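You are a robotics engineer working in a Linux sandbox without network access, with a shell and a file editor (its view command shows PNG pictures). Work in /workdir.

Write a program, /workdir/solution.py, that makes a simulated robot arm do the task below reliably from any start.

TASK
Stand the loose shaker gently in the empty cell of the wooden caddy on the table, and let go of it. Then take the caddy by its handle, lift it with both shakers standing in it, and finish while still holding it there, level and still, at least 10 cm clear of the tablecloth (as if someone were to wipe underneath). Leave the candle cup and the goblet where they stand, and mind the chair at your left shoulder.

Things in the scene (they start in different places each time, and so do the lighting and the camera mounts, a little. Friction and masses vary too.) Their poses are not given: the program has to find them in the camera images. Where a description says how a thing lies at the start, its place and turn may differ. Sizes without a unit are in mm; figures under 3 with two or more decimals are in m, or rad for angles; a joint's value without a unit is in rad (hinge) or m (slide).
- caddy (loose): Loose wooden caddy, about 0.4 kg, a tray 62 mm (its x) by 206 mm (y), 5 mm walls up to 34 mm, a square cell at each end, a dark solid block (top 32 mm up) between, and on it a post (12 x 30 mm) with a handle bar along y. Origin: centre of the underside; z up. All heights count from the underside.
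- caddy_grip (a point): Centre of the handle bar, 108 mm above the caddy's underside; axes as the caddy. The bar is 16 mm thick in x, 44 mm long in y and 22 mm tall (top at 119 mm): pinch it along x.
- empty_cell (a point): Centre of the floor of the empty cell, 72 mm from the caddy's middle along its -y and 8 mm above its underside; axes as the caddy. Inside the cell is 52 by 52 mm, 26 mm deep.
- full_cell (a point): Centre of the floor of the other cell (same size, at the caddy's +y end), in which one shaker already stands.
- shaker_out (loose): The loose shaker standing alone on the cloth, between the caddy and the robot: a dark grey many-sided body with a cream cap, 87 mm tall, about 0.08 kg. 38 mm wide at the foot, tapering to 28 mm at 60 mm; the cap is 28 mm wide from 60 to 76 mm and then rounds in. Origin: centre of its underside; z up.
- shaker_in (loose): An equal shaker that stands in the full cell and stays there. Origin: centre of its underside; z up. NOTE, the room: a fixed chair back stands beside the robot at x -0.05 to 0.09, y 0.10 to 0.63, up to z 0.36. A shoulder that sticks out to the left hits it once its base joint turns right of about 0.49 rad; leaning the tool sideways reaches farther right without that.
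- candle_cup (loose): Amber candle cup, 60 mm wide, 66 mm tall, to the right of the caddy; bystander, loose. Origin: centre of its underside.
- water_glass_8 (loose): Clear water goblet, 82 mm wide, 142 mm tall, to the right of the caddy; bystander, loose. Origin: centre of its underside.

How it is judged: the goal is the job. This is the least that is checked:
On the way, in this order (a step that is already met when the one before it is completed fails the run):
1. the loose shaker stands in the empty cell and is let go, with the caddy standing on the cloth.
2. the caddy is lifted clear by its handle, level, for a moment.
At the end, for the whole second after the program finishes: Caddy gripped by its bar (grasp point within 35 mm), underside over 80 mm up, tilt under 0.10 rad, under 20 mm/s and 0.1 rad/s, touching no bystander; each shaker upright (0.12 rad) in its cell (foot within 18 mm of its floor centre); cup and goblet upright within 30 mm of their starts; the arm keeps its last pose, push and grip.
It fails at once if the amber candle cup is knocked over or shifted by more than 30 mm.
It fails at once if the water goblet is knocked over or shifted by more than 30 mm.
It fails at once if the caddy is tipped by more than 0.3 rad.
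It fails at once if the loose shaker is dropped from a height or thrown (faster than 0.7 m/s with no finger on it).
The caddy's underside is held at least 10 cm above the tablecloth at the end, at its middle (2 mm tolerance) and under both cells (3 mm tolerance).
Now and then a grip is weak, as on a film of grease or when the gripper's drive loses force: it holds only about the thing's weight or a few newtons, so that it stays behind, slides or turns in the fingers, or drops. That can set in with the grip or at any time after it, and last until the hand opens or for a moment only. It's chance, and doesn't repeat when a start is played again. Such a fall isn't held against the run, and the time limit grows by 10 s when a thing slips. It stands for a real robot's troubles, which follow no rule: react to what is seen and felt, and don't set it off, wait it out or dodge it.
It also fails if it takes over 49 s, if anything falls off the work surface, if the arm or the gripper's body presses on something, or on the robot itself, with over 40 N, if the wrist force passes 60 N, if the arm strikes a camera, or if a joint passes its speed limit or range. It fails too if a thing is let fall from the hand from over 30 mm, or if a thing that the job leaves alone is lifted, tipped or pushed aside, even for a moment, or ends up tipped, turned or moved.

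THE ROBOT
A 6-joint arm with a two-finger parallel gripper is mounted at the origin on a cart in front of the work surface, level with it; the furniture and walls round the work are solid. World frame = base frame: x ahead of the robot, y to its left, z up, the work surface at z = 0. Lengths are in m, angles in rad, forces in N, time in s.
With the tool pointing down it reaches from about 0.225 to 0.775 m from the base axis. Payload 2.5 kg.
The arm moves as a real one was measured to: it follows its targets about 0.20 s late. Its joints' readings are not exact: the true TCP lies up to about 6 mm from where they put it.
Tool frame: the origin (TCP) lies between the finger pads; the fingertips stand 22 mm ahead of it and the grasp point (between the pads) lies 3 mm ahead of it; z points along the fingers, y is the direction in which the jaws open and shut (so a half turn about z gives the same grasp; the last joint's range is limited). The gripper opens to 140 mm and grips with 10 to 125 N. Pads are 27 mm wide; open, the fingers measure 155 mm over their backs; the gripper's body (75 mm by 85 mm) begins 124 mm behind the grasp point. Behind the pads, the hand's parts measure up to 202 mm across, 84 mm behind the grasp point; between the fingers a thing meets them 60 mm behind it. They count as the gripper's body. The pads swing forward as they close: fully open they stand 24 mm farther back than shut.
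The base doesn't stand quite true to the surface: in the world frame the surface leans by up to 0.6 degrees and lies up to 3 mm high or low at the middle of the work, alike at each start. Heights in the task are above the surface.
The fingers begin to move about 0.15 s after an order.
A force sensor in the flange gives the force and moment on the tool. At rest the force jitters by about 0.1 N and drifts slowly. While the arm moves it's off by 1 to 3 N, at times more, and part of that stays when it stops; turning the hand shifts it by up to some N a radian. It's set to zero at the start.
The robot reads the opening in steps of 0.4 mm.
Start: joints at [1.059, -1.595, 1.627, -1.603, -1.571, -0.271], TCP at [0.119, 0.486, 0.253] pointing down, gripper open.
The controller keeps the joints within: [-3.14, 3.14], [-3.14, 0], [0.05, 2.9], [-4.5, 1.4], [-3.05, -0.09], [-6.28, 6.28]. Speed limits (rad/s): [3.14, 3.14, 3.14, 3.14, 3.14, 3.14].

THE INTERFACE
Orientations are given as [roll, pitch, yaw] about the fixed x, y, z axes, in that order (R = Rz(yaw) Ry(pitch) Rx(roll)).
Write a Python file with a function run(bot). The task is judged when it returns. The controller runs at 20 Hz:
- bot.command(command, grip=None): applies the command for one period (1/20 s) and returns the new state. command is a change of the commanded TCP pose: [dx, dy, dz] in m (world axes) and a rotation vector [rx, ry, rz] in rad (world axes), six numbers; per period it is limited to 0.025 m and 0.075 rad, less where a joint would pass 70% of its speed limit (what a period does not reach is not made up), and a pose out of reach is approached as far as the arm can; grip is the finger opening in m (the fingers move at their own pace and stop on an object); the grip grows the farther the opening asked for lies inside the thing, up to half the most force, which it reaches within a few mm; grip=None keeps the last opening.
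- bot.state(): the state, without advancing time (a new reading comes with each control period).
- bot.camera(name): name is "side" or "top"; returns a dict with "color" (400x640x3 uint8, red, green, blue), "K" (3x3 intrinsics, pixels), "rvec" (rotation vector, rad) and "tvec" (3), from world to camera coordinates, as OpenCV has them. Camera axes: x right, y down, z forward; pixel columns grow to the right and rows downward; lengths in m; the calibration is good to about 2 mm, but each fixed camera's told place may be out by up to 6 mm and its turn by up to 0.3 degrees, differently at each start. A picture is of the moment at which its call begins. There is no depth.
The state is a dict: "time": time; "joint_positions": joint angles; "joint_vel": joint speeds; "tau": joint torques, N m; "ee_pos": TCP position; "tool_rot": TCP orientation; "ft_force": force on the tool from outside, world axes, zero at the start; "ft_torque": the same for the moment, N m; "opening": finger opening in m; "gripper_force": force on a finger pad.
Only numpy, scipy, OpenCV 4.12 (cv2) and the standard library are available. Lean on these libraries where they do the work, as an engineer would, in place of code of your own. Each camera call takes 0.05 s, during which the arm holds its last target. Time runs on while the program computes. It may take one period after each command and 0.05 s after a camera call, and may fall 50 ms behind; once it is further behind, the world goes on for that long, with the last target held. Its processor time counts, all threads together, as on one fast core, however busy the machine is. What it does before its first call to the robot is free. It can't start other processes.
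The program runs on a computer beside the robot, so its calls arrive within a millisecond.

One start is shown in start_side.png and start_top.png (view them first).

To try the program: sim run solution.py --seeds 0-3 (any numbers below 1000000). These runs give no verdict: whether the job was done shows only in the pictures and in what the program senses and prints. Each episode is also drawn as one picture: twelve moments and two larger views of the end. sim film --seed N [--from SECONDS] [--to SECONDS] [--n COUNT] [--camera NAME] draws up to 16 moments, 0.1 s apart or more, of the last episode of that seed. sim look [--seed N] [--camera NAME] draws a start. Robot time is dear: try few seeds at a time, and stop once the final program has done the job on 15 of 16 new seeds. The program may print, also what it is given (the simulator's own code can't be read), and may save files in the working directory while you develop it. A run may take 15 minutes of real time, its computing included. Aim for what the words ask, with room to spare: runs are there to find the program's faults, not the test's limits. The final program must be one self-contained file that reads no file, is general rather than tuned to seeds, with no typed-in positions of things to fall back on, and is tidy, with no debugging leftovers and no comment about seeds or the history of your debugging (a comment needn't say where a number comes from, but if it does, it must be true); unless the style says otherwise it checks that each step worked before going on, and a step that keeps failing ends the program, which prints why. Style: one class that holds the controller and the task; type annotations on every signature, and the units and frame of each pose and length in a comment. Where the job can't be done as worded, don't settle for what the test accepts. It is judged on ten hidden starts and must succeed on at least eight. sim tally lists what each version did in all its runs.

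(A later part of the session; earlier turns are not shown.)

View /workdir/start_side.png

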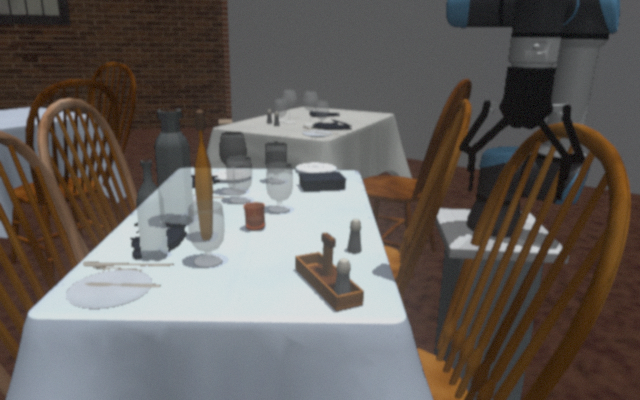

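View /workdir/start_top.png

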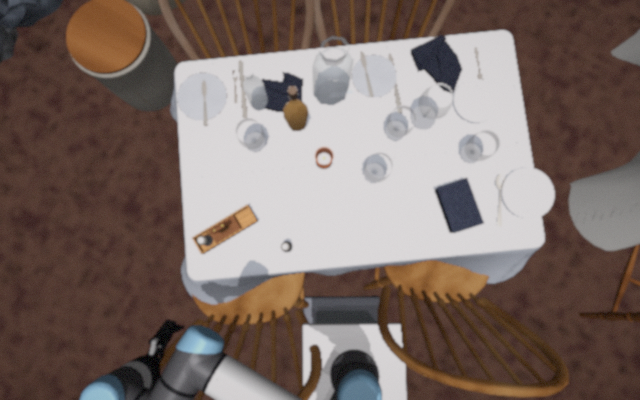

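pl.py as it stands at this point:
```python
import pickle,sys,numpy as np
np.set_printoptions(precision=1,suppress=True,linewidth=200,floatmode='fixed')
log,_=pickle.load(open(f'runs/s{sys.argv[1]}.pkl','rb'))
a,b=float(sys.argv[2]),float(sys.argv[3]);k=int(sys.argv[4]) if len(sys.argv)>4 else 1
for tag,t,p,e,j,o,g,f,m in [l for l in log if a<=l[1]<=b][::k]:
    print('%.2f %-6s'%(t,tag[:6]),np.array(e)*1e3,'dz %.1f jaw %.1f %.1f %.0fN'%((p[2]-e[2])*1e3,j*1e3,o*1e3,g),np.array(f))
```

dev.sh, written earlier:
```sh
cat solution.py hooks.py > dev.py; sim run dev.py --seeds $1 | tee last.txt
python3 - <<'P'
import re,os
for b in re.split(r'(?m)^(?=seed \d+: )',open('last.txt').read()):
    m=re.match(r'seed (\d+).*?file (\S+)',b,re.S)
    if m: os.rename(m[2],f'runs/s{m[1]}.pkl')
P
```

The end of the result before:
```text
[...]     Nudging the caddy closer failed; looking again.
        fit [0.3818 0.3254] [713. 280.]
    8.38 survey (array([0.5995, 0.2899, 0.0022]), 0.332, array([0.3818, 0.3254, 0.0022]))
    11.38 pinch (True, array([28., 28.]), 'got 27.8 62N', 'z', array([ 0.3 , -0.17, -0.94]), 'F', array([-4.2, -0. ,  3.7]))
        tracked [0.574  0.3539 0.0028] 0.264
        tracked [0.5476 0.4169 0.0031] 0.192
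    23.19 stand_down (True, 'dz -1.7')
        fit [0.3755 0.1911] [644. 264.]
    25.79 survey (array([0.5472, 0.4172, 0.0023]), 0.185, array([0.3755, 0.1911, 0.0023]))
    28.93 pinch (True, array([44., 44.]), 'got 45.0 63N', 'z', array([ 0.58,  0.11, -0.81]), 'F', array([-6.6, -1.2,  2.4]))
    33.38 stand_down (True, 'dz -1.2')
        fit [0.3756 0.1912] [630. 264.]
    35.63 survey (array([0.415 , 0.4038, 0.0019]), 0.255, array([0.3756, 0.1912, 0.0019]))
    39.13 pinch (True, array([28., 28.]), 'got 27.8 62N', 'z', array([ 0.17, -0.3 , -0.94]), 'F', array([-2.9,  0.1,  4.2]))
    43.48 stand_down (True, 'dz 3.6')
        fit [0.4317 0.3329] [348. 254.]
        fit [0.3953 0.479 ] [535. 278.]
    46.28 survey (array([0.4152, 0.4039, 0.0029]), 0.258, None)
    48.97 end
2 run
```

```bash
cd /workdir; python3 pl.py 113 5.2 6.2; echo; python3 pl.py 113 12 23.2 4; sim film --seed 113 --from 13 --to 23 --n 12 --camera side;  cp $(ls -t pics/part* | head -1) z.png
```

View /workdir/z.png

```text
5.22 pinch  [375.5 328.8  83.7] dz -0.4 jaw 18.0 23.5 62N [-4.4 -0.4  4.2]
5.28 pinch  [375.5 328.7  83.7] dz -0.4 jaw 18.0 23.5 62N [-4.5 -0.6  4.4]
5.33        [375.5 328.8  83.7] dz 0.1 jaw 18.0 23.5 62N [-3.8  0.0  3.4]
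5.38        [375.4 328.8  83.6] dz 1.5 jaw 18.0 25.1 34N [-3.4  0.3  0.2]
5.42        [375.2 328.7  83.6] dz 4.1 jaw 18.0 25.9 26N [-3.3  0.3 -0.8]
5.47        [375.2 328.7  84.1] dz -0.5 jaw 18.0 25.9 25N [-3.4 -0.1 -1.1]
5.53 stand_ [375.2 328.7  84.8] dz -1.1 jaw 18.0 25.9 25N [-3.7 -0.2 -0.5]
5.58 stand_ [375.3 328.7  84.7] dz -1.1 jaw 18.0 25.9 25N [-3.2  0.3 -1.2]
5.62 stand_ [375.2 328.7  84.4] dz -0.8 jaw 18.0 25.9 25N [-3.5  0.5 -1.0]
5.67 stand_ [375.2 328.7  84.1] dz -0.5 jaw 18.0 25.9 25N [-3.2  0.7 -0.9]
5.72 stand_ [375.2 328.7  83.9] dz -0.3 jaw 18.0 25.9 25N [-3.6  0.6 -1.2]
5.78 stand_ [375.2 328.7  83.8] dz -0.2 jaw 18.0 25.9 25N [-3.2  0.5 -1.0]
5.83 stand_ [375.2 328.7  83.7] dz -0.1 jaw 18.0 25.9 25N [-3.2  0.5 -0.8]
5.88 stand_ [375.2 328.7  83.7] dz -0.2 jaw 18.0 25.9 25N [-3.4  0.2 -0.8]
5.92 stand_ [375.2 328.7  83.6] dz -0.4 jaw 18.0 25.9 25N [-3.8  0.3 -0.3]
5.97 stand_ [375.2 328.7  83.5] dz -0.7 jaw 18.0 25.9 25N [-3.8 -0.3  0.5]
6.03 stand_ [375.3 328.7  83.5] dz -1.0 jaw 18.0 25.9 25N [-3.8  0.1  1.8]
6.08 stand_ [375.4 328.7  83.4] dz -1.3 jaw 18.0 25.9 25N [-3.5  0.2  2.3]
6.12 stand_ [375.4 328.7  83.2] dz 0.2 jaw 18.0 25.9 25N [-3.7 -0.4  2.4]
6.17        [375.4 328.7  83.0] dz 0.4 jaw 25.9 25.9 25N [-3.9 -0.1  2.5]

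12.03        [375.3 329.1 104.4] dz 22.1 jaw 18.0 23.5 62N [-3.5  0.5 -2.7]
12.22        [375.6 329.3 131.0] dz 41.4 jaw 18.0 23.5 62N [-2.3  0.6 -2.2]
12.43        [376.2 329.6 173.4] dz 39.6 jaw 18.0 23.5 62N [-4.1  0.2  0.6]
12.62        [388.3 326.1 207.0] dz 8.6 jaw 18.0 23.5 62N [-3.3 -0.4  0.7]
12.82        [425.5 315.4 213.4] dz -0.5 jaw 18.0 23.5 62N [-5.0  1.9 -0.4]
13.03        [471.1 302.8 212.0] dz -1.8 jaw 18.0 23.5 62N [-4.2  1.0 -2.1]
13.22        [518.1 290.0 209.6] dz -2.2 jaw 18.0 23.5 62N [-4.0  0.9 -2.4]
13.43        [558.0 278.2 207.0] dz -0.7 jaw 18.0 23.5 62N [-1.8 -0.5 -2.6]
13.62        [571.1 273.4 204.7] dz -7.4 jaw 18.0 23.5 62N [-3.5  0.8 -2.6]
13.82        [573.2 272.5 196.2] dz -11.1 jaw 18.0 23.5 62N [-4.1 -0.0 -2.1]
14.03        [572.7 274.0 185.9] dz -4.2 jaw 18.0 23.5 62N [-2.8 -0.2 -2.8]
14.22        [569.2 282.5 182.6] dz -0.9 jaw 18.0 23.5 62N [-2.5 -2.4  0.1]
14.43        [564.1 294.6 182.0] dz -0.3 jaw 18.0 23.5 62N [-2.6 -2.8  0.1]
14.62        [558.7 307.2 181.9] dz -0.2 jaw 18.0 23.5 62N [-2.8 -1.8 -0.8]
14.82        [553.3 319.9 181.9] dz -0.2 jaw 18.0 23.5 62N [-1.6 -1.9 -1.0]
15.03        [548.0 332.5 181.9] dz -0.2 jaw 18.0 23.5 62N [-2.4 -2.4 -1.0]
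15.22        [544.7 340.1 181.9] dz -0.2 jaw 18.0 23.5 62N [-2.8 -1.7 -1.5]
15.43        [544.0 341.7 181.9] dz -0.2 jaw 18.0 23.5 62N [-2.7 -1.8 -1.8]
15.81        [544.0 341.8 181.9] dz 0.0 jaw 18.0 23.5 62N [-2.8 -1.5 -1.8]
16.01        [545.7 339.9 181.9] dz 0.5 jaw 18.0 23.5 62N [-3.0  0.0 -2.2]
16.21        [544.6 344.1 182.3] dz 0.1 jaw 18.0 23.5 62N [-2.8 -2.1 -2.1]
16.41        [539.8 355.2 182.4] dz -0.0 jaw 18.0 23.5 62N [-2.7 -1.7 -2.2]
16.61        [534.2 367.6 182.4] dz -0.0 jaw 18.0 23.5 62N [-2.3 -2.1 -1.6]
16.81        [528.6 380.1 182.5] dz -0.1 jaw 18.0 23.5 62N [-2.3 -1.8 -2.0]
17.01        [522.9 392.7 182.5] dz -0.1 jaw 18.0 23.5 62N [-3.5 -2.0 -1.1]
17.21        [518.6 402.1 182.5] dz -0.1 jaw 18.0 23.5 62N [-3.3 -1.3 -1.6]
17.41        [517.4 404.6 182.5] dz -0.1 jaw 18.0 23.5 62N [-3.0 -1.8 -1.5]
17.79        [517.2 405.0 182.6] dz 2.0 jaw 18.0 23.5 62N [-2.9 -2.0 -2.3]
17.99        [517.0 405.2 187.2] dz 14.7 jaw 18.0 23.5 62N [-3.3 -0.2 -2.6]
18.19        [513.3 400.1 200.6] dz 8.4 jaw 18.0 23.5 62N [-2.7  2.1 -3.1]
18.39        [494.8 372.3 208.0] dz 3.1 jaw 18.0 23.5 62N [-4.1  1.2 -1.6]
18.59        [468.7 334.0 211.3] dz 1.9 jaw 18.0 23.5 62N [-4.0  1.1 -1.4]
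18.79        [441.0 293.9 213.5] dz 1.8 jaw 18.0 23.5 62N [-3.1  0.8 -2.8]
18.99        [413.0 253.5 215.5] dz 1.9 jaw 18.0 23.5 62N [-2.6  1.8 -1.7]
19.19        [386.4 215.7 217.5] dz 0.9 jaw 18.0 23.5 62N [-2.1  0.5 -1.2]
19.39 stand_ [373.4 199.0 218.4] dz 0.0 jaw 18.0 23.5 62N [-2.9  0.2 -0.9]
19.59 stand_ [370.7 196.1 218.4] dz 0.0 jaw 18.0 23.5 62N [-3.2  0.7 -1.1]
19.79 stand_ [370.3 195.7 218.4] dz -0.6 jaw 18.0 23.5 62N [-3.3  0.7 -1.1]
19.99 stand_ [370.3 195.7 215.4] dz -13.9 jaw 18.0 23.5 62N [-3.4  1.3 -0.5]
20.19 stand_ [370.4 195.7 199.8] dz -20.7 jaw 18.0 23.5 62N [-2.3  0.6 -0.2]
20.39 stand_ [370.4 195.8 178.4] dz -21.8 jaw 18.0 23.5 62N [-2.6  0.3 -1.2]
20.59 stand_ [370.5 195.8 156.1] dz -21.5 jaw 18.0 23.5 62N [-2.0  0.7 -0.9]
20.79 stand_ [370.3 195.7 135.6] dz -12.3 jaw 18.0 23.5 62N [-3.3  0.8 -1.2]
20.99 stand_ [370.2 195.7 124.1] dz -7.5 jaw 18.0 23.5 62N [-2.1  0.5 -1.7]
21.19 stand_ [370.2 195.7 116.5] dz -6.7 jaw 18.0 23.5 62N [-2.3  1.2 -1.6]
21.39 stand_ [370.2 195.7 109.6] dz -6.6 jaw 18.0 23.5 62N [-1.9  0.6 -0.3]
21.59 stand_ [370.2 195.7 102.8] dz -6.6 jaw 18.0 23.5 62N [-2.2  1.1 -1.1]
21.79 stand_ [370.2 195.7  96.1] dz -5.9 jaw 18.0 23.5 62N [-2.2  1.0 -0.8]
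21.99 stand_ [370.2 195.6  91.0] dz -1.7 jaw 18.0 23.5 62N [-2.6  1.1 -0.6]
22.19 stand_ [370.2 195.7  89.2] dz -1.4 jaw 18.0 23.5 62N [-2.7  1.1 -1.0]
22.39 stand_ [370.2 195.6  87.7] dz -1.5 jaw 18.0 23.5 62N [-2.7  0.6 -0.8]
22.59 stand_ [370.2 195.7  86.2] dz -1.5 jaw 18.0 23.5 62N [-2.3  1.0 -0.7]
22.79 stand_ [370.2 195.7  84.6] dz -1.5 jaw 18.0 23.5 62N [-1.7  0.7 -0.8]
22.99 stand_ [370.2 195.7  83.0] dz -1.5 jaw 18.0 23.5 62N [-2.7  0.8 -0.8]
23.19 stand_ [370.4 195.5  81.6] dz 0.2 jaw 18.0 23.5 62N [-4.6 -0.9  7.3]
picture: /workdir/pics/part_2_113.png
```

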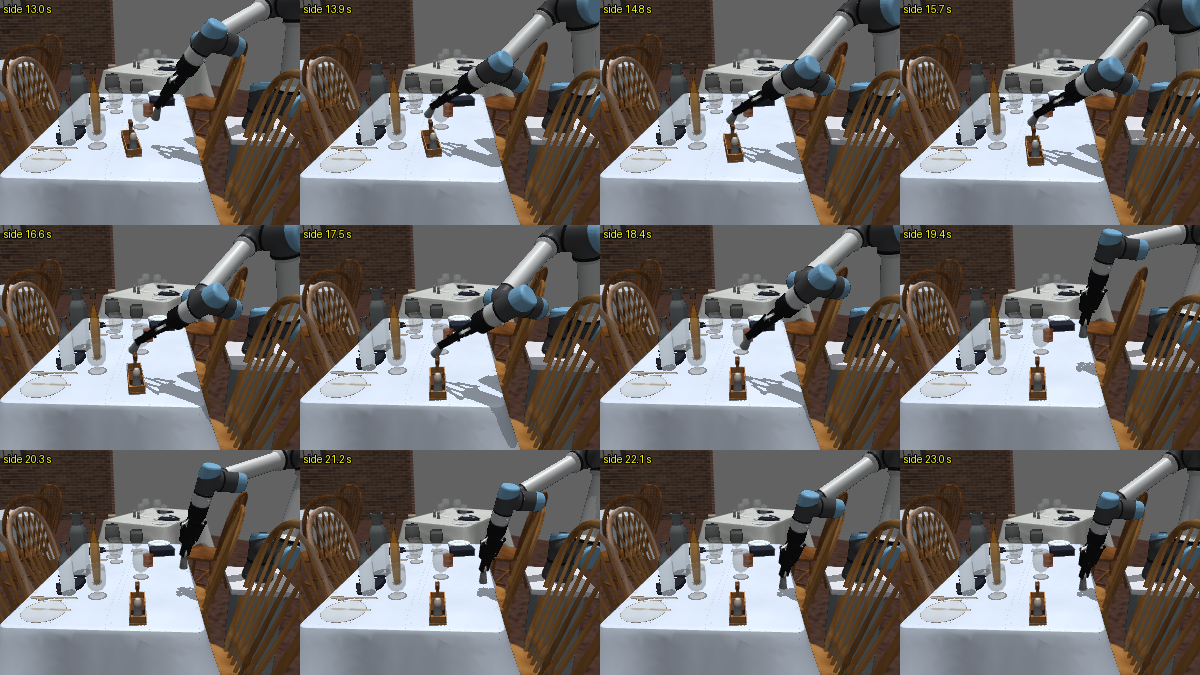

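```bash
cd /workdir && cat -n solution.py | sed -n 1,460p
```

```bash
cd /workdir && cat -n solution.py | sed -n '460,$p'
```

```bash
cd /workdir && cat hooks.py dev.sh tp.py; sim tally; ls
```

```text
     1	"""Stand the loose shaker in the caddy, then lift the caddy by its handle.
     2	
     3	The chair at the left shoulder keeps the fingertips short of x = 0.55 m or so, and they get
     4	that far only with the hand leaning.  Every grasp is therefore picked from a family of leaning
     5	ones, and a caddy that stands too far off is first moved closer by its handle.
     6	
     7	Units: m, rad, s, N, unless a name or comment says otherwise.  Frames:
     8	  world   the base frame as the joint readings give it; the cameras are matched to it;
     9	  tool    origin at the TCP, z along the fingers, y along the jaws' travel;
    10	  caddy   origin under its middle, y towards the full cell, z up;
    11	  shaker  origin under its foot, z towards the cap.
    12	"""
    13	import itertools
    14	from typing import Any, Callable, Iterator, Optional, Sequence
    15	
    16	import cv2
    17	import numpy as np
    18	from scipy.ndimage import convolve1d
    19	from scipy.optimize import minimize
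    20	from scipy.spatial.transform import Rotation
    21	
    22	Array = np.ndarray
    23	Pose = tuple[Array, Array]                        # position (m) and rotation matrix, world
    24	Parts = list[tuple[Array, tuple[float, float]]]   # convex solids: vertices (m) and colour
    25	View = dict[str, Array]                           # one camera's picture and projection
    26	Span = tuple[float, float]                        # least and most width between the pads, m
    27	Fetch = tuple[Span, list[Pose]]                   # a pinch of the bar; tool poses from the grasp on
    28	
    29	PERIOD = 0.05                   # s
    30	UP = np.array([0.0, 0.0, 1.0])  # world
    31	ORIGIN = np.zeros(3), np.eye(3)  # a frame's own pose
    32	
    33	# Arm (m): shoulder height, link lengths, the wrist's two offsets, wrist centre to TCP.
    34	SHOULDER, UPPER_ARM, FOREARM, WRIST_SIDE, WRIST_LINK, TOOL = 0.163, 0.425, 0.392, 0.134, 0.1, 0.3219
    35	FINGERTIP = 0.022               # m ahead of the TCP, fingers shut
    36	FINGER_FLEX = 7e-5              # m of opening per N on the pads
    37	
    38	# The fixed room.  Shoulder and base angles (rad) at which the upper arm meets the chair,
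    39	# found by touch; the first and last pairs extend the curve.
    40	CHAIR_SHOULDER = (-2.2, -1.65, -1.5, -1.397, -1.335, -1.292, -1.234, -1.175, -1.123, -1.064,
    41	                  -1.01, -0.948, -0.9)
    42	CHAIR_BASE = (0.4, 0.4, 0.464, 0.508, 0.53, 0.57, 0.63, 0.7, 0.77, 0.85, 0.93, 1.02, 3.2)
    43	CHAIR_FRONT, CHAIR_TOP = 0.09, 0.36      # m, world x and z of the chair back
    44	TABLE_FRONT, TABLE_LEFT = 0.325, 0.522   # m, world x and y that a caddy put down stays within
    45	CHAIR_GAP = 0.005                        # rad of base angle always kept from the chair
    46	VIEWPOINT = np.array([0.29, 0.40, 0.17])  # m, world: fingertips out of both cameras' way
    47	
    48	# The things (m).
    49	EMPTY_CELL = np.array([0.0, -0.072, 0.008])   # caddy frame
    50	FULL_CELL = np.array([0.0, 0.072, 0.008])     # caddy frame
    51	BAR = np.array([0.0, 0.0, 0.108])             # caddy frame
    52	BALANCE = np.array([0.0, 0.011, 0.0])         # caddy frame: under its weight with one shaker
    53	CAP_WIDTH, BAR_WIDTH, BAR_LENGTH = 0.028, 0.016, 0.044
    54	
    55	# The motions (m).
    56	TRAVEL_HEIGHT = 0.16    # fingertips above the cloth between grasps
    57	JAW_ROOM = 0.024        # opening beyond a thing's width on the way in
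    58	RELEASE_ROOM = 0.016    # the same on the way out from the shaker
    59	CAP_LEVELS = (0.056, 0.061, 0.066)   # fingertips up the shaker's axis, the deepest grasp first
    60	SKIM_HEIGHT = 0.007     # caddy above the cloth while it is moved closer
    61	LIFT_HEIGHT = 0.135     # caddy above the cloth at the end
    62	CAP_TILTS, CAP_YAWS = np.radians(np.arange(10, 56, 5)), np.radians(np.arange(-10, 131, 10))   # rad, see leaning()
    63	MIN_CLEARANCE = 0.007   # between the hand and what it must not touch
    64	SHAKER_TOUCH, CADDY_TOUCH = 3.0, 5.0   # N of lift at the wrist that show a thing stands
    65	
    66	# Colours as (brightness, red minus blue), both as shares of the cloth's brightness.
    67	CLOTH, WOOD, PALE_WOOD, DARK_WOOD = (1.0, 0.0), (0.25, 0.3), (0.42, 0.42), (0.18, 0.24)
    68	GREY, CREAM, BLACK, AMBER = (0.33, 0.0), (0.78, 0.06), (0.03, 0.0), (0.35, 0.42)
    69	
    70	
    71	# ---------------------------------------------------------------------------- geometry
    72	
    73	def turn(axis: str, angle: Any) -> Array:
    74	    """Rotation matrix, or a stack of them, by angle (rad) about the named axis."""
    75	    unit = np.eye(3)["xyz".index(axis)]
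    76	    return Rotation.from_rotvec(np.multiply.outer(angle, unit)).as_matrix()
    77	
    78	
    79	def heading(rot: Array) -> float:
    80	    """Yaw (rad) of a rotation matrix."""
    81	    return float(np.arctan2(rot[1, 0], rot[0, 0]))
    82	
    83	
    84	def combinations(*values: Sequence[float]) -> Array:
    85	    """All combinations of the values, one row for each argument."""
    86	    return np.array(list(itertools.product(*values)), float).T
    87	
    88	
    89	def grid(xs: Sequence[float], ys: Sequence[float], step: float) -> Array:
    90	    """Points (m) at z = 0 that cover the two ranges."""
    91	    x, y = np.meshgrid(np.arange(*xs, step), np.arange(*ys, step))
    92	    return np.c_[x.ravel(), y.ravel(), np.zeros(x.size)]
    93	
    94	
    95	def leaning(tilt: Any, jaw_yaw: Any, jaw_slope: Any = 0.0) -> Array:
    96	    """Tool rotations (rad).  The jaws travel along jaw_yaw, falling by jaw_slope, and the hand
    97	    leans by tilt about that line, the wrist to the left of it."""
    98	    down = np.array([[0.0, 1.0, 0.0], [1.0, 0.0, 0.0], [0.0, 0.0, -1.0]])
    99	    return turn("z", jaw_yaw) @ turn("y", jaw_slope) @ turn("x", -tilt) @ down
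   100	
   101	
   102	def tip_reach(opening: float) -> float:
   103	    """How far (m) the fingertips stand ahead of the TCP; they swing on 0.1 m links."""
   104	    return FINGERTIP - 0.1 + float(np.sqrt(0.1 ** 2 - (opening / 2 - 0.005) ** 2))
   105	
   106	
   107	def between(start: Pose, end: Pose, shares: Array) -> Pose:
   108	    """The poses at the given shares of the straight way from start to end."""
   109	    rotvec = Rotation.from_matrix(end[1] @ start[1].T).as_rotvec()
   110	    return (start[0] + np.outer(shares, end[0] - start[0]),
   111	            Rotation.from_rotvec(np.outer(shares, rotvec)).as_matrix() @ start[1])
   112	
   113	
   114	def compose(frame: Pose, local: Pose) -> Pose:
   115	    """World pose of something whose pose is given in frame; either may be a stack."""
   116	    return frame[0] + (frame[1] @ local[0][..., None])[..., 0], frame[1] @ local[1]
   117	
   118	
   119	def relative(frame: Pose, pose: Pose) -> Pose:
   120	    """The world pose as seen from frame."""
   121	    return (pose[0] - frame[0]) @ frame[1], frame[1].T @ pose[1]
   122	
   123	
   124	def raised(pose: Pose, height: float) -> Pose:
   125	    """The pose moved up by height (m)."""
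   126	    return pose[0] + height * UP, pose[1]
   127	
   128	
   129	def chair_margin(tcp: Array, rot: Array, wrist_room: float = 0.06) -> Array:
   130	    """Base angle (rad) left before the upper arm meets the chair at these tool poses (world).
   131	    Negative also out of reach, or with a wrist joint within wrist_room (m) of the chair back."""
   132	    axis = rot[..., 2]
   133	    x, y, z = np.moveaxis(tcp - TOOL * axis, -1, 0)
   134	    with np.errstate(invalid="ignore", divide="ignore"):
   135	        radial = np.sqrt(x * x + y * y - WRIST_SIDE ** 2)
   136	        base = np.arctan2(y, x) - np.arctan2(WRIST_SIDE, radial)
   137	        pitch = np.arctan2(axis[..., 0] * np.cos(base) + axis[..., 1] * np.sin(base), -axis[..., 2])
   138	        back, down = WRIST_LINK * np.cos(pitch), WRIST_LINK * np.sin(pitch)
   139	        span = np.hypot(radial - back, z - down - SHOULDER)
   140	        shoulder = -np.arctan2(z - down - SHOULDER, radial - back) - np.arccos(
   141	            (UPPER_ARM ** 2 + span ** 2 - FOREARM ** 2) / (2 * UPPER_ARM * span))
   142	        wrist_gap = np.maximum(x - back * np.cos(base) - CHAIR_FRONT, z - down - CHAIR_TOP)
   143	        valid = (shoulder > CHAIR_SHOULDER[0]) & (span > 0.22) & (wrist_gap > wrist_room)
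   144	    return np.where(valid, base - np.interp(shoulder, CHAIR_SHOULDER, CHAIR_BASE), -1.0)
   145	
   146	
   147	def hand_spheres(opening: float) -> Array:
   148	    """Spheres (x, y, z, radius; m, tool frame) that cover the hand and its way in."""
   149	    half, tip = opening / 2, tip_reach(opening)
   150	    rods = [((0.009, half + 0.003, tip - 0.004), (0.009, half + 0.005, tip - 0.07), 0.006, 6),
   151	            ((0.01, half + 0.018, tip - 0.075), (0.008, 0.056, -0.14), 0.009, 5),
   152	            ((0.012, half + 0.005, tip - 0.08), (0.012, 0.013, -0.125), 0.008, 3)]
   153	    side = np.vstack([np.c_[np.linspace(a, b, n), np.full(n, r)] for a, b, r, n in rods])
   154	    core = [(0, 0, -0.065, 0.014), (0, 0, -0.09, 0.018), (0, 0, -0.14, 0.032),
   155	            (0, 0, -0.18, 0.046), (0, 0, -0.23, 0.046)]
   156	    return np.vstack([side * (sx, sy, 1, 1) for sx in (-1, 1) for sy in (-1, 1)] + [core])
   157	
   158	
   159	def post(foot: Array, radius: float, height: float) -> Array:
   160	    """A round obstacle.  Obstacles are rows (x, y, yaw, half size in x and y, corner radius,
   161	    top z), in m and rad, world; they reach down to the cloth."""
   162	    return np.array([[foot[0], foot[1], 0.0, 0.0, 0.0, radius, foot[2] + height]])
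   163	
   164	
   165	def caddy_obstacles(caddy: Pose) -> Array:
   166	    """The tray, the shaker in the full cell and the handle, in this order."""
   167	    (x, y, z), yaw = caddy[0], heading(caddy[1])
   168	    return np.vstack([(x, y, yaw, 0.031, 0.103, 0.0, z + 0.034),
   169	                      post(caddy[0] + caddy[1] @ FULL_CELL, 0.016, 0.087),
   170	                      (x, y, yaw, BAR_WIDTH / 2, BAR_LENGTH / 2, 0.0, z + 0.119)])
   171	
   172	
   173	def clearance(poses: Pose, spheres: Array, obstacles: Array) -> Array:
   174	    """For each pose, the least distance (m) from the spheres it carries to the obstacles."""
   175	    points = poses[0][..., None, :] + spheres[:, :3] @ np.swapaxes(poses[1], -1, -2)
   176	    least = np.full(points.shape[:-1], np.inf)
   177	    for x, y, yaw, half_x, half_y, radius, top in obstacles:
   178	        dx, dy, cos, sin = points[..., 0] - x, points[..., 1] - y, np.cos(yaw), np.sin(yaw)
   179	        aside = np.hypot(np.maximum(abs(dx * cos + dy * sin) - half_x, 0),
   180	                         np.maximum(abs(dy * cos - dx * sin) - half_y, 0)) - radius
   181	        least = np.minimum(least, np.hypot(np.maximum(aside, 0), np.maximum(points[..., 2] - top, 0)))
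   182	    return (least - spheres[:, 3]).min(-1)
   183	
   184	
   185	# ---------------------------------------------------------------------------- models
   186	
   187	def box(centre: Sequence[float], size: Sequence[float]) -> Array:
   188	    """Corners (m) of a box."""
   189	    return np.asarray(centre) + combinations(*[(-0.5, 0.5)] * 3).T * size
   190	
   191	
   192	def lathe(*rings: tuple[float, float]) -> Array:
   193	    """Vertices (m) of a round solid, from (radius, z) pairs."""
   194	    angle = np.linspace(0, 2 * np.pi, 16, endpoint=False)
   195	    return np.vstack([np.c_[r * np.cos(angle), r * np.sin(angle), np.full(16, z)] for r, z in rings])
   196	
   197	
   198	def placed(parts: Parts, position: Array, rot: Array = np.eye(3)) -> Parts:
   199	    """The parts moved from their own frame to the given pose."""
   200	    return [(vertices @ rot.T + position, colour) for vertices, colour in parts]
   201	
   202	
   203	def corners(parts: Parts) -> Array:
   204	    """All vertices (m) of the parts."""
   205	    return np.vstack([vertices for vertices, _ in parts])
   206	
   207	
   208	# What the cameras see, each in its own frame (m).
   209	SHAKER = [(lathe((0.019, 0), (0.014, 0.06)), GREY),
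   210	          (lathe((0.014, 0.06), (0.014, 0.076), (0.011, 0.083), (0.005, 0.087)), CREAM)]
   211	BARE_CADDY = ([(box((0, 0, 0.016), (0.062, 0.092, 0.032)), WOOD),
   212	               (box((0, 0, 0.065), (0.012, 0.03, 0.066)), WOOD),
   213	               (box(BAR, (BAR_WIDTH, BAR_LENGTH, 0.022)), DARK_WOOD)]
   214	              + [(box((0, y, 0.004), (0.052, 0.052, 0.008)), PALE_WOOD) for y in (-0.072, 0.072)]
   215	              + [(box((0, y, 0.017), (0.062, 0.005, 0.034)), WOOD) for y in (-0.1005, 0.1005)]
   216	              + [(box((x, y, 0.017), (0.005, 0.056, 0.034)), WOOD)
   217	                 for x in (-0.0285, 0.0285) for y in (-0.072, 0.072)])
   218	CADDY = BARE_CADDY + placed(SHAKER, FULL_CELL)
   219	CUP = [(lathe((0.027, 0), (0.03, 0.066)), AMBER), (lathe((0.022, 0.066)), CLOTH)]
   220	SHUT_FINGERS = [(box((0, 0, FINGERTIP - 0.0175), (0.027, 0.015, 0.035)), BLACK),
   221	                (box((0, 0, FINGERTIP - 0.06), (0.027, 0.023, 0.05)), BLACK)]
   222	
   223	# Spheres (x, y, z, radius; m) that cover what the hand carries, each in its own frame.
   224	SHAKER_SPHERES = np.array([(0, 0, z, 0.0) for z in (0.02, 0.05)]) + (0, 0, 0, 0.021)
   225	TRAY_SPHERES = np.array([(x, y, 0.0, 0.004) for x in (-0.028, 0.028) for y in np.linspace(-0.1, 0.1, 13)]
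   226	                        + [(0, y, 0.0, 0.004) for y in (-0.1, 0.1)])
   227	
   228	
   229	# ---------------------------------------------------------------------------- vision
   230	
   231	def project(view: View, points: Array) -> Array:
   232	    """Pixels (column, row) of world points (m)."""
   233	    rays = points @ view["matrix"][:, :3].T + view["matrix"][:, 3]
   234	    return rays[..., :2] / rays[..., 2:] + view["shift"]
   235	
   236	
   237	def make_view(frame: dict[str, Array], shift: Array) -> View:
   238	    """A camera frame in the two colour channels; shift (pixels) corrects its calibration."""
   239	    rot, offset = cv2.Rodrigues(np.asarray(frame["rvec"], float))[0], np.ravel(frame["tvec"])
   240	    view = {"matrix": frame["K"] @ np.c_[rot, offset], "eye": -rot.T @ offset, "shift": shift}
   241	    rgb = frame["color"].astype(np.float32)
   242	    cols, rows = project(view, grid((0.36, 0.68), (0.05, 0.5), 0.02)).round().astype(int).T
   243	    table = rgb[rows, cols]
   244	    rgb /= np.median(table[table.sum(1) >= np.median(table.sum(1))], axis=0)
   245	    view["image"] = np.dstack([(rgb[..., 1] + rgb[..., 2]) / 2, rgb[..., 0] - rgb[..., 2]])
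   246	    return view
   247	
   248	
   249	def window(view: View, points: Array, border: int) -> tuple[Array, Array]:
   250	    """Top left corner and size (pixels) of a window round world points (m)."""
   251	    pixels = project(view, points)
   252	    corner = np.floor(pixels.min(0)).astype(int) - border
   253	    return corner, np.ceil(pixels.max(0)).astype(int) + border - corner
   254	
   255	
   256	def cut(view: View, corner: Array, size: Array) -> Array:
   257	    """The picture within a window, black beyond its edge."""
   258	    return cv2.warpAffine(view["image"], np.c_[np.eye(2), -corner], size.tolist())
   259	
   260	
   261	def render(view: View, parts: Parts, corner: Array, size: Array) -> Array:
   262	    """The parts (world) as the camera would see them on bare cloth, within a window."""
   263	    canvas = np.zeros((4 * size[1], 4 * size[0], 2), np.float32)
   264	    canvas[..., 0] = CLOTH[0]
   265	    for vertices, colour in sorted(parts, key=lambda p: -np.linalg.norm(p[0].mean(0) - view["eye"])):
   266	        outline = ((project(view, vertices) - corner + 0.5) * 4 - 0.5) * 16
   267	        cv2.fillConvexPoly(canvas, cv2.convexHull(outline.round().astype(np.int32)), colour, shift=4)
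   268	    return cv2.GaussianBlur(cv2.resize(canvas, size.tolist(), interpolation=cv2.INTER_AREA), (0, 0), 0.8)
   269	
   270	
   271	def local_mean(image: Array) -> Array:
   272	    """Mean over each pixel's neighbourhood."""
   273	    return cv2.GaussianBlur(image, (9, 9), 1.8)
   274	
   275	
   276	def matcher(view: View, points: Array) -> Callable[[Parts], float]:
   277	    """A score of how well parts explain the picture round the points (m, world): the sum of
   278	    local correlations, which is little moved by lighting and shadows."""
   279	    corner, size = window(view, points, 8)
   280	    seen = cut(view, corner, size)
   281	    mean = local_mean(seen)
   282	    spread = local_mean(seen * seen) - mean * mean + 1e-3
   283	
   284	    def score(parts: Parts) -> float:
   285	        drawn = render(view, parts, corner, size)
   286	        level = local_mean(drawn)
   287	        contrast = local_mean(drawn * drawn) - level * level + 1e-3
   288	        return float(np.sum((local_mean(drawn * seen) - level * mean) / np.sqrt(contrast * spread)))
   289	    return score
   290	
   291	
   292	def climb(score: Callable[[Array], float], start: Array, steps: Sequence[float]) -> tuple[Array, float]:
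   293	    """The best parameters near start, and their score; steps are their typical errors."""
   294	    n = len(start)
   295	    result = minimize(lambda u: -score(start + u * steps), np.zeros(n), method="Nelder-Mead",
   296	                      options={"initial_simplex": np.vstack([np.zeros(n), np.eye(n)]) - 1 / (n + 1),
   297	                               "xatol": 0.08, "fatol": np.inf, "maxfev": 40 * n})
   298	    return start + result.x * steps, -result.fun
   299	
   300	
   301	def fit(views: Sequence[View], model: Callable[[Array], Parts], start: Array,
   302	        steps: Sequence[float], others: Parts) -> tuple[Array, list[float]]:
   303	    """Fit a model among other parts.  Returns its parameters and the score it adds in each view."""
   304	    scores = [matcher(view, corners(model(start))) for view in views]
   305	    best, _ = climb(lambda x: sum(score(model(x) + others) for score in scores), start, steps)
   306	    return best, [score(model(best) + others) - score(others) for score in scores]
   307	
   308	
   309	def search(views: Sequence[View], parts: Parts, tiles: Array, tile: float) -> tuple[Array, Array]:
   310	    """Slide the parts over square tiles (centres and width in m, world).  Returns the places
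   311	    tried and their correlations with the pictures."""
   312	    offsets = grid(*[(-tile / 2, tile / 2)] * 2, 0.004)
   313	    scores = np.zeros((len(tiles), len(offsets)))
   314	    for (i, centre), view in itertools.product(enumerate(tiles), views):
   315	        there = placed(parts, centre)
   316	        middle = corners(there).mean(0)
   317	        corner, size = window(view, corners(there), 3)
   318	        moves = project(view, middle + offsets) - project(view, middle)
   319	        first = np.floor(moves.min(0)).astype(int)
   320	        area = cut(view, corner + first, size + np.ceil(moves.max(0)).astype(int) + 1 - first)
   321	        match = cv2.matchTemplate(area, render(view, there, corner, size), cv2.TM_CCOEFF_NORMED)
   322	        scores[i] += cv2.remap(match, (moves - first).astype(np.float32)[None], None, cv2.INTER_LINEAR)[0]
   323	    return (tiles[:, None] + offsets).reshape(-1, 3), scores.ravel() / len(views)
   324	
   325	
   326	def peaks(places: Array, scores: Array, count: int, least: float) -> list[Array]:
   327	    """Up to count separate places (m) that score above least, the best first."""
   328	    found: list[Array] = []
   329	    while len(found) < count and scores.max() > least:
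   330	        found.append(places[scores.argmax()])
   331	        scores = np.where(np.linalg.norm(places - found[-1], axis=1) < 0.03, -1.0, scores)
   332	    return found
   333	
   334	
   335	def near_tray(caddy: Pose, places: Array, border: float) -> Array:
   336	    """Which places (m, world) lie within border (m) of the caddy's tray."""
   337	    local = abs((places - caddy[0]) @ caddy[1])
   338	    return (local[..., 0] < 0.031 + border) & (local[..., 1] < 0.103 + border)
   339	
   340	
   341	def find_caddy(views: Sequence[View], yaws: Array) -> Pose:
   342	    """The standing caddy's pose (world), trying the given yaws (rad) in the top view first."""
   343	    best, start = 0.5, None
   344	    for yaw in yaws:
   345	        places, scores = search(views[1:], placed(CADDY, np.zeros(3), turn("z", yaw)),
   346	                                np.array([[0.52, 0.35, 0.0]]), 0.36)
   347	        if scores.max() > best:
   348	            best, start = scores.max(), np.r_[places[scores.argmax()], yaw]
   349	    if start is None:
   350	        raise RuntimeError("the caddy is not to be seen standing on the table")
   351	
   352	    def model(x: Array) -> Parts:
   353	        return placed(CADDY, x[:3], turn("z", x[3]))
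   354	    for steps in ((0.005, 0.005, 0.004, 0.08), (0.002, 0.002, 0.002, 0.02)):
   355	        start, _ = fit(views, model, start, steps, [])
   356	    return start[:3], turn("z", start[3])
   357	
   358	
   359	def standing_near(views: Sequence[View], foot: Array, others: Parts, least: float) -> Optional[Array]:
   360	    """The foot (m, world) of a shaker that stands at about foot among the other parts, if it
   361	    adds the least score to the top view."""
   362	    xy, gains = fit(views, lambda x: placed(SHAKER, np.r_[x, foot[2]]), foot[:2], (0.004, 0.004), others)
   363	    return np.r_[xy, foot[2]] if gains[1] > least and np.linalg.norm(xy - foot[:2]) < 0.014 else None
   364	
   365	
   366	def stands_in(views: Sequence[View], caddy: Pose, cell: Array) -> bool:
   367	    """Whether a shaker stands in a cell (m, caddy frame) of the caddy (world)."""
   368	    others = placed(BARE_CADDY + placed(SHAKER, cell * (1, -1, 1)), *caddy)
   369	    return standing_near(views, caddy[0] + caddy[1] @ cell, others, 100) is not None
   370	
   371	
   372	def find_shaker(views: Sequence[View], caddy: Pose) -> Optional[Array]:
   373	    """Foot (m, world) of a shaker that stands on the cloth, if there is one."""
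   374	    places, scores = search(views, SHAKER, grid((0.35, 0.62), (0.1, 0.52), 0.08) + caddy[0] * UP, 0.08)
   375	    scores[near_tray(caddy, places, 0.01)] = -1.0
   376	    feet = (standing_near(views, place, placed(CADDY, *caddy), 180) for place in peaks(places, scores, 4, 0.3))
   377	    return next((foot for foot in feet if foot is not None), None)
   378	
   379	
   380	def find_bystanders(top: View, caddy: Pose, shaker: Array) -> Array:
   381	    """The goblets and the candle cup near the work, as obstacles.  From above, a goblet's
   382	    stem is a small dark spot, whatever the shadows."""
   383	    places = grid((0.36, 0.8), (-0.05, 0.45), 0.003) + caddy[0] * UP
   384	    spot = cv2.getGaussianKernel(13, 2.6, cv2.CV_32F)
   385	    match = cv2.matchTemplate(top["image"][..., 0], -spot @ spot.T, cv2.TM_CCOEFF_NORMED)
   386	    cols, rows = (project(top, places + 0.02 * UP) - 6).round().astype(int).T
   387	    taken = near_tray(caddy, places, 0.025) | (np.linalg.norm(places - shaker, axis=1) < 0.05)
   388	    goblets = peaks(places, np.where(taken, -1.0, match[rows, cols]), 3, 0.76)
   389	    cups = peaks(*search([top], CUP, grid((0.44, 0.7), (0.03, 0.25), 0.16), 0.16), 1, 0.6)
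   390	    return np.vstack([np.empty((0, 7))] + [post(foot, 0.044, 0.142) for foot in goblets]
   391	                     + [post(foot, 0.033, 0.066) for foot in cups])
   392	
   393	
   394	def match_fingers(view: View, hand: Pose) -> tuple[Array, float]:
   395	    """The shift (pixels) that lays the shut fingers at their pose (world) over their picture,
   396	    and its score."""
   397	    fingers = placed(SHUT_FINGERS, *hand)
   398	    score = matcher(view, corners(fingers[:1]).mean(0) + hand[1][:, 2] * [[0.0], [0.018]])
   399	
   400	    def shifted(shift: Array) -> float:
   401	        view["shift"] = shift
   402	        return score(fingers)
   403	    start = max(combinations(*[np.arange(-6, 7, 2)] * 2).T, key=shifted)
   404	    return climb(shifted, start, (1.0, 1.0))
   405	
   406	
   407	# ---------------------------------------------------------------------------- planning
   408	
   409	def pinches_across(skews: Sequence[float], offset: float, depths: Sequence[float]) -> tuple[Pose, Array]:
   410	    """Tool poses (caddy frame) that pinch the bar across its thickness, with their costs.  The
   411	    jaws are turned by skews (degrees) from square, and the fingertips pass a point offset (m)
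   412	    along the bar by depths (m)."""
   413	    tilt, skew, depth = combinations(np.radians(np.arange(-45, 56, 4)), np.radians(skews), depths)
   414	    rot = leaning(tilt, skew)
   415	    tcp = BAR + (0, offset, 0) + (depth - tip_reach(BAR_WIDTH))[:, None] * rot[..., 2]
   416	    return (tcp, rot), 0.3 * abs(tilt) + 5 * abs(skew) + 60 * (max(depths) - depth)
   417	
   418	
   419	def pinches_along() -> tuple[Pose, Array]:
   420	    """Tool poses (caddy frame) that pinch the bar's ends, with their costs.  Sloping jaws hold
   421	    it by two opposite edges, best along its diagonal; the lower fingertip must miss the post."""
   422	    rows = combinations(np.radians(np.arange(0, 50, 4)), np.radians((0, 17, 22, 27, 31)),
   423	                        (0.02, 0.015, 0.012, 0.009, 0.007, 0.005, 0.002))
   424	    tilt, slope, depth = rows
   425	    lower_edge = 0.011 * np.cos(slope) - 0.022 * np.sin(slope)
   426	    under_bar = (depth + 0.006 * np.tan(tilt) - lower_edge) * np.sin(slope)
   427	    tilt, slope, depth = rows[:, (slope == 0) | (under_bar < 0.007) & (depth > abs(lower_edge) + 0.003)]
   428	    rot = leaning(tilt, np.full_like(tilt, np.pi / 2), slope)
   429	    tcp = BAR + (depth * np.cos(tilt) - tip_reach(BAR_LENGTH))[:, None] * rot[..., 2]
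   430	    slope_cost = np.where(slope > 0, 0.3 + 2 * abs(slope - np.arctan(0.5)), 0.0)
   431	    return (tcp, rot), 0.4 + 0.3 * tilt + slope_cost + 50 * (0.02 - depth)
   432	
   433	
   434	def pinches_at_corner() -> tuple[Pose, Array]:
   435	    """Tool poses (caddy frame) that just catch the top of the bar's end with the upper corners
   436	    of the pads, with their costs.  They reach farthest, but may turn the caddy as the jaws shut."""
   437	    tilt, skew, bite = combinations(np.radians(np.arange(36, 56, 3)), np.radians(np.arange(0, 81, 8)),
   438	                                    (0.01, 0.007, 0.0045))
   439	    rot, cos, sin = leaning(tilt, skew), np.cos(skew), np.sin(skew)
   440	    corner_ahead, corner_aside = 0.008 * sin - 0.022 * cos, 0.008 * cos + 0.022 * sin
   441	    ahead = corner_ahead + bite
   442	    aside = (corner_aside - np.minimum((0.008 + (ahead + 0.004) * sin) / cos, corner_aside)) / 2
   443	    tips = np.c_[aside * cos + ahead * sin, aside * sin - ahead * cos, np.full_like(skew, 0.114)]
   444	    return (tips - rot @ (-0.005, 0.0, tip_reach(BAR_WIDTH)), rot), 2 * skew - 200 * bite
   445	
   446	
   447	def cap_grasps(tilt: Array, jaw_yaw: Array, level: Array) -> Pose:
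   448	    """Tool poses (shaker frame) on the cap; the fingertips cross its axis at level (m)."""
   449	    rot = leaning(tilt, jaw_yaw)
   450	    return np.multiply.outer(level, UP) - tip_reach(CAP_WIDTH) * rot[..., 2], rot
   451	
   452	
   453	def hand_cost(poses: Pose, opening: float, obstacles: Array, spare: float = 0.0) -> Array:
   454	    """Cost of tool poses (world): infinite too near the chair or an obstacle, and growing as
   455	    either gets tight.  spare (m) asks for that much more room."""
   456	    margin = chair_margin(*poses)
   457	    cost, ok = np.full(margin.shape, np.inf), margin > CHAIR_GAP + 4 * spare
   458	    room = clearance((poses[0][ok], poses[1][ok]), hand_spheres(opening), obstacles)
   459	    cost[ok] = np.where(room > MIN_CLEARANCE + spare,
   460	                        150 * np.maximum(0.018 - room, 0) + 8 * np.maximum(0.03 - margin[ok], 0), np.inf)
```

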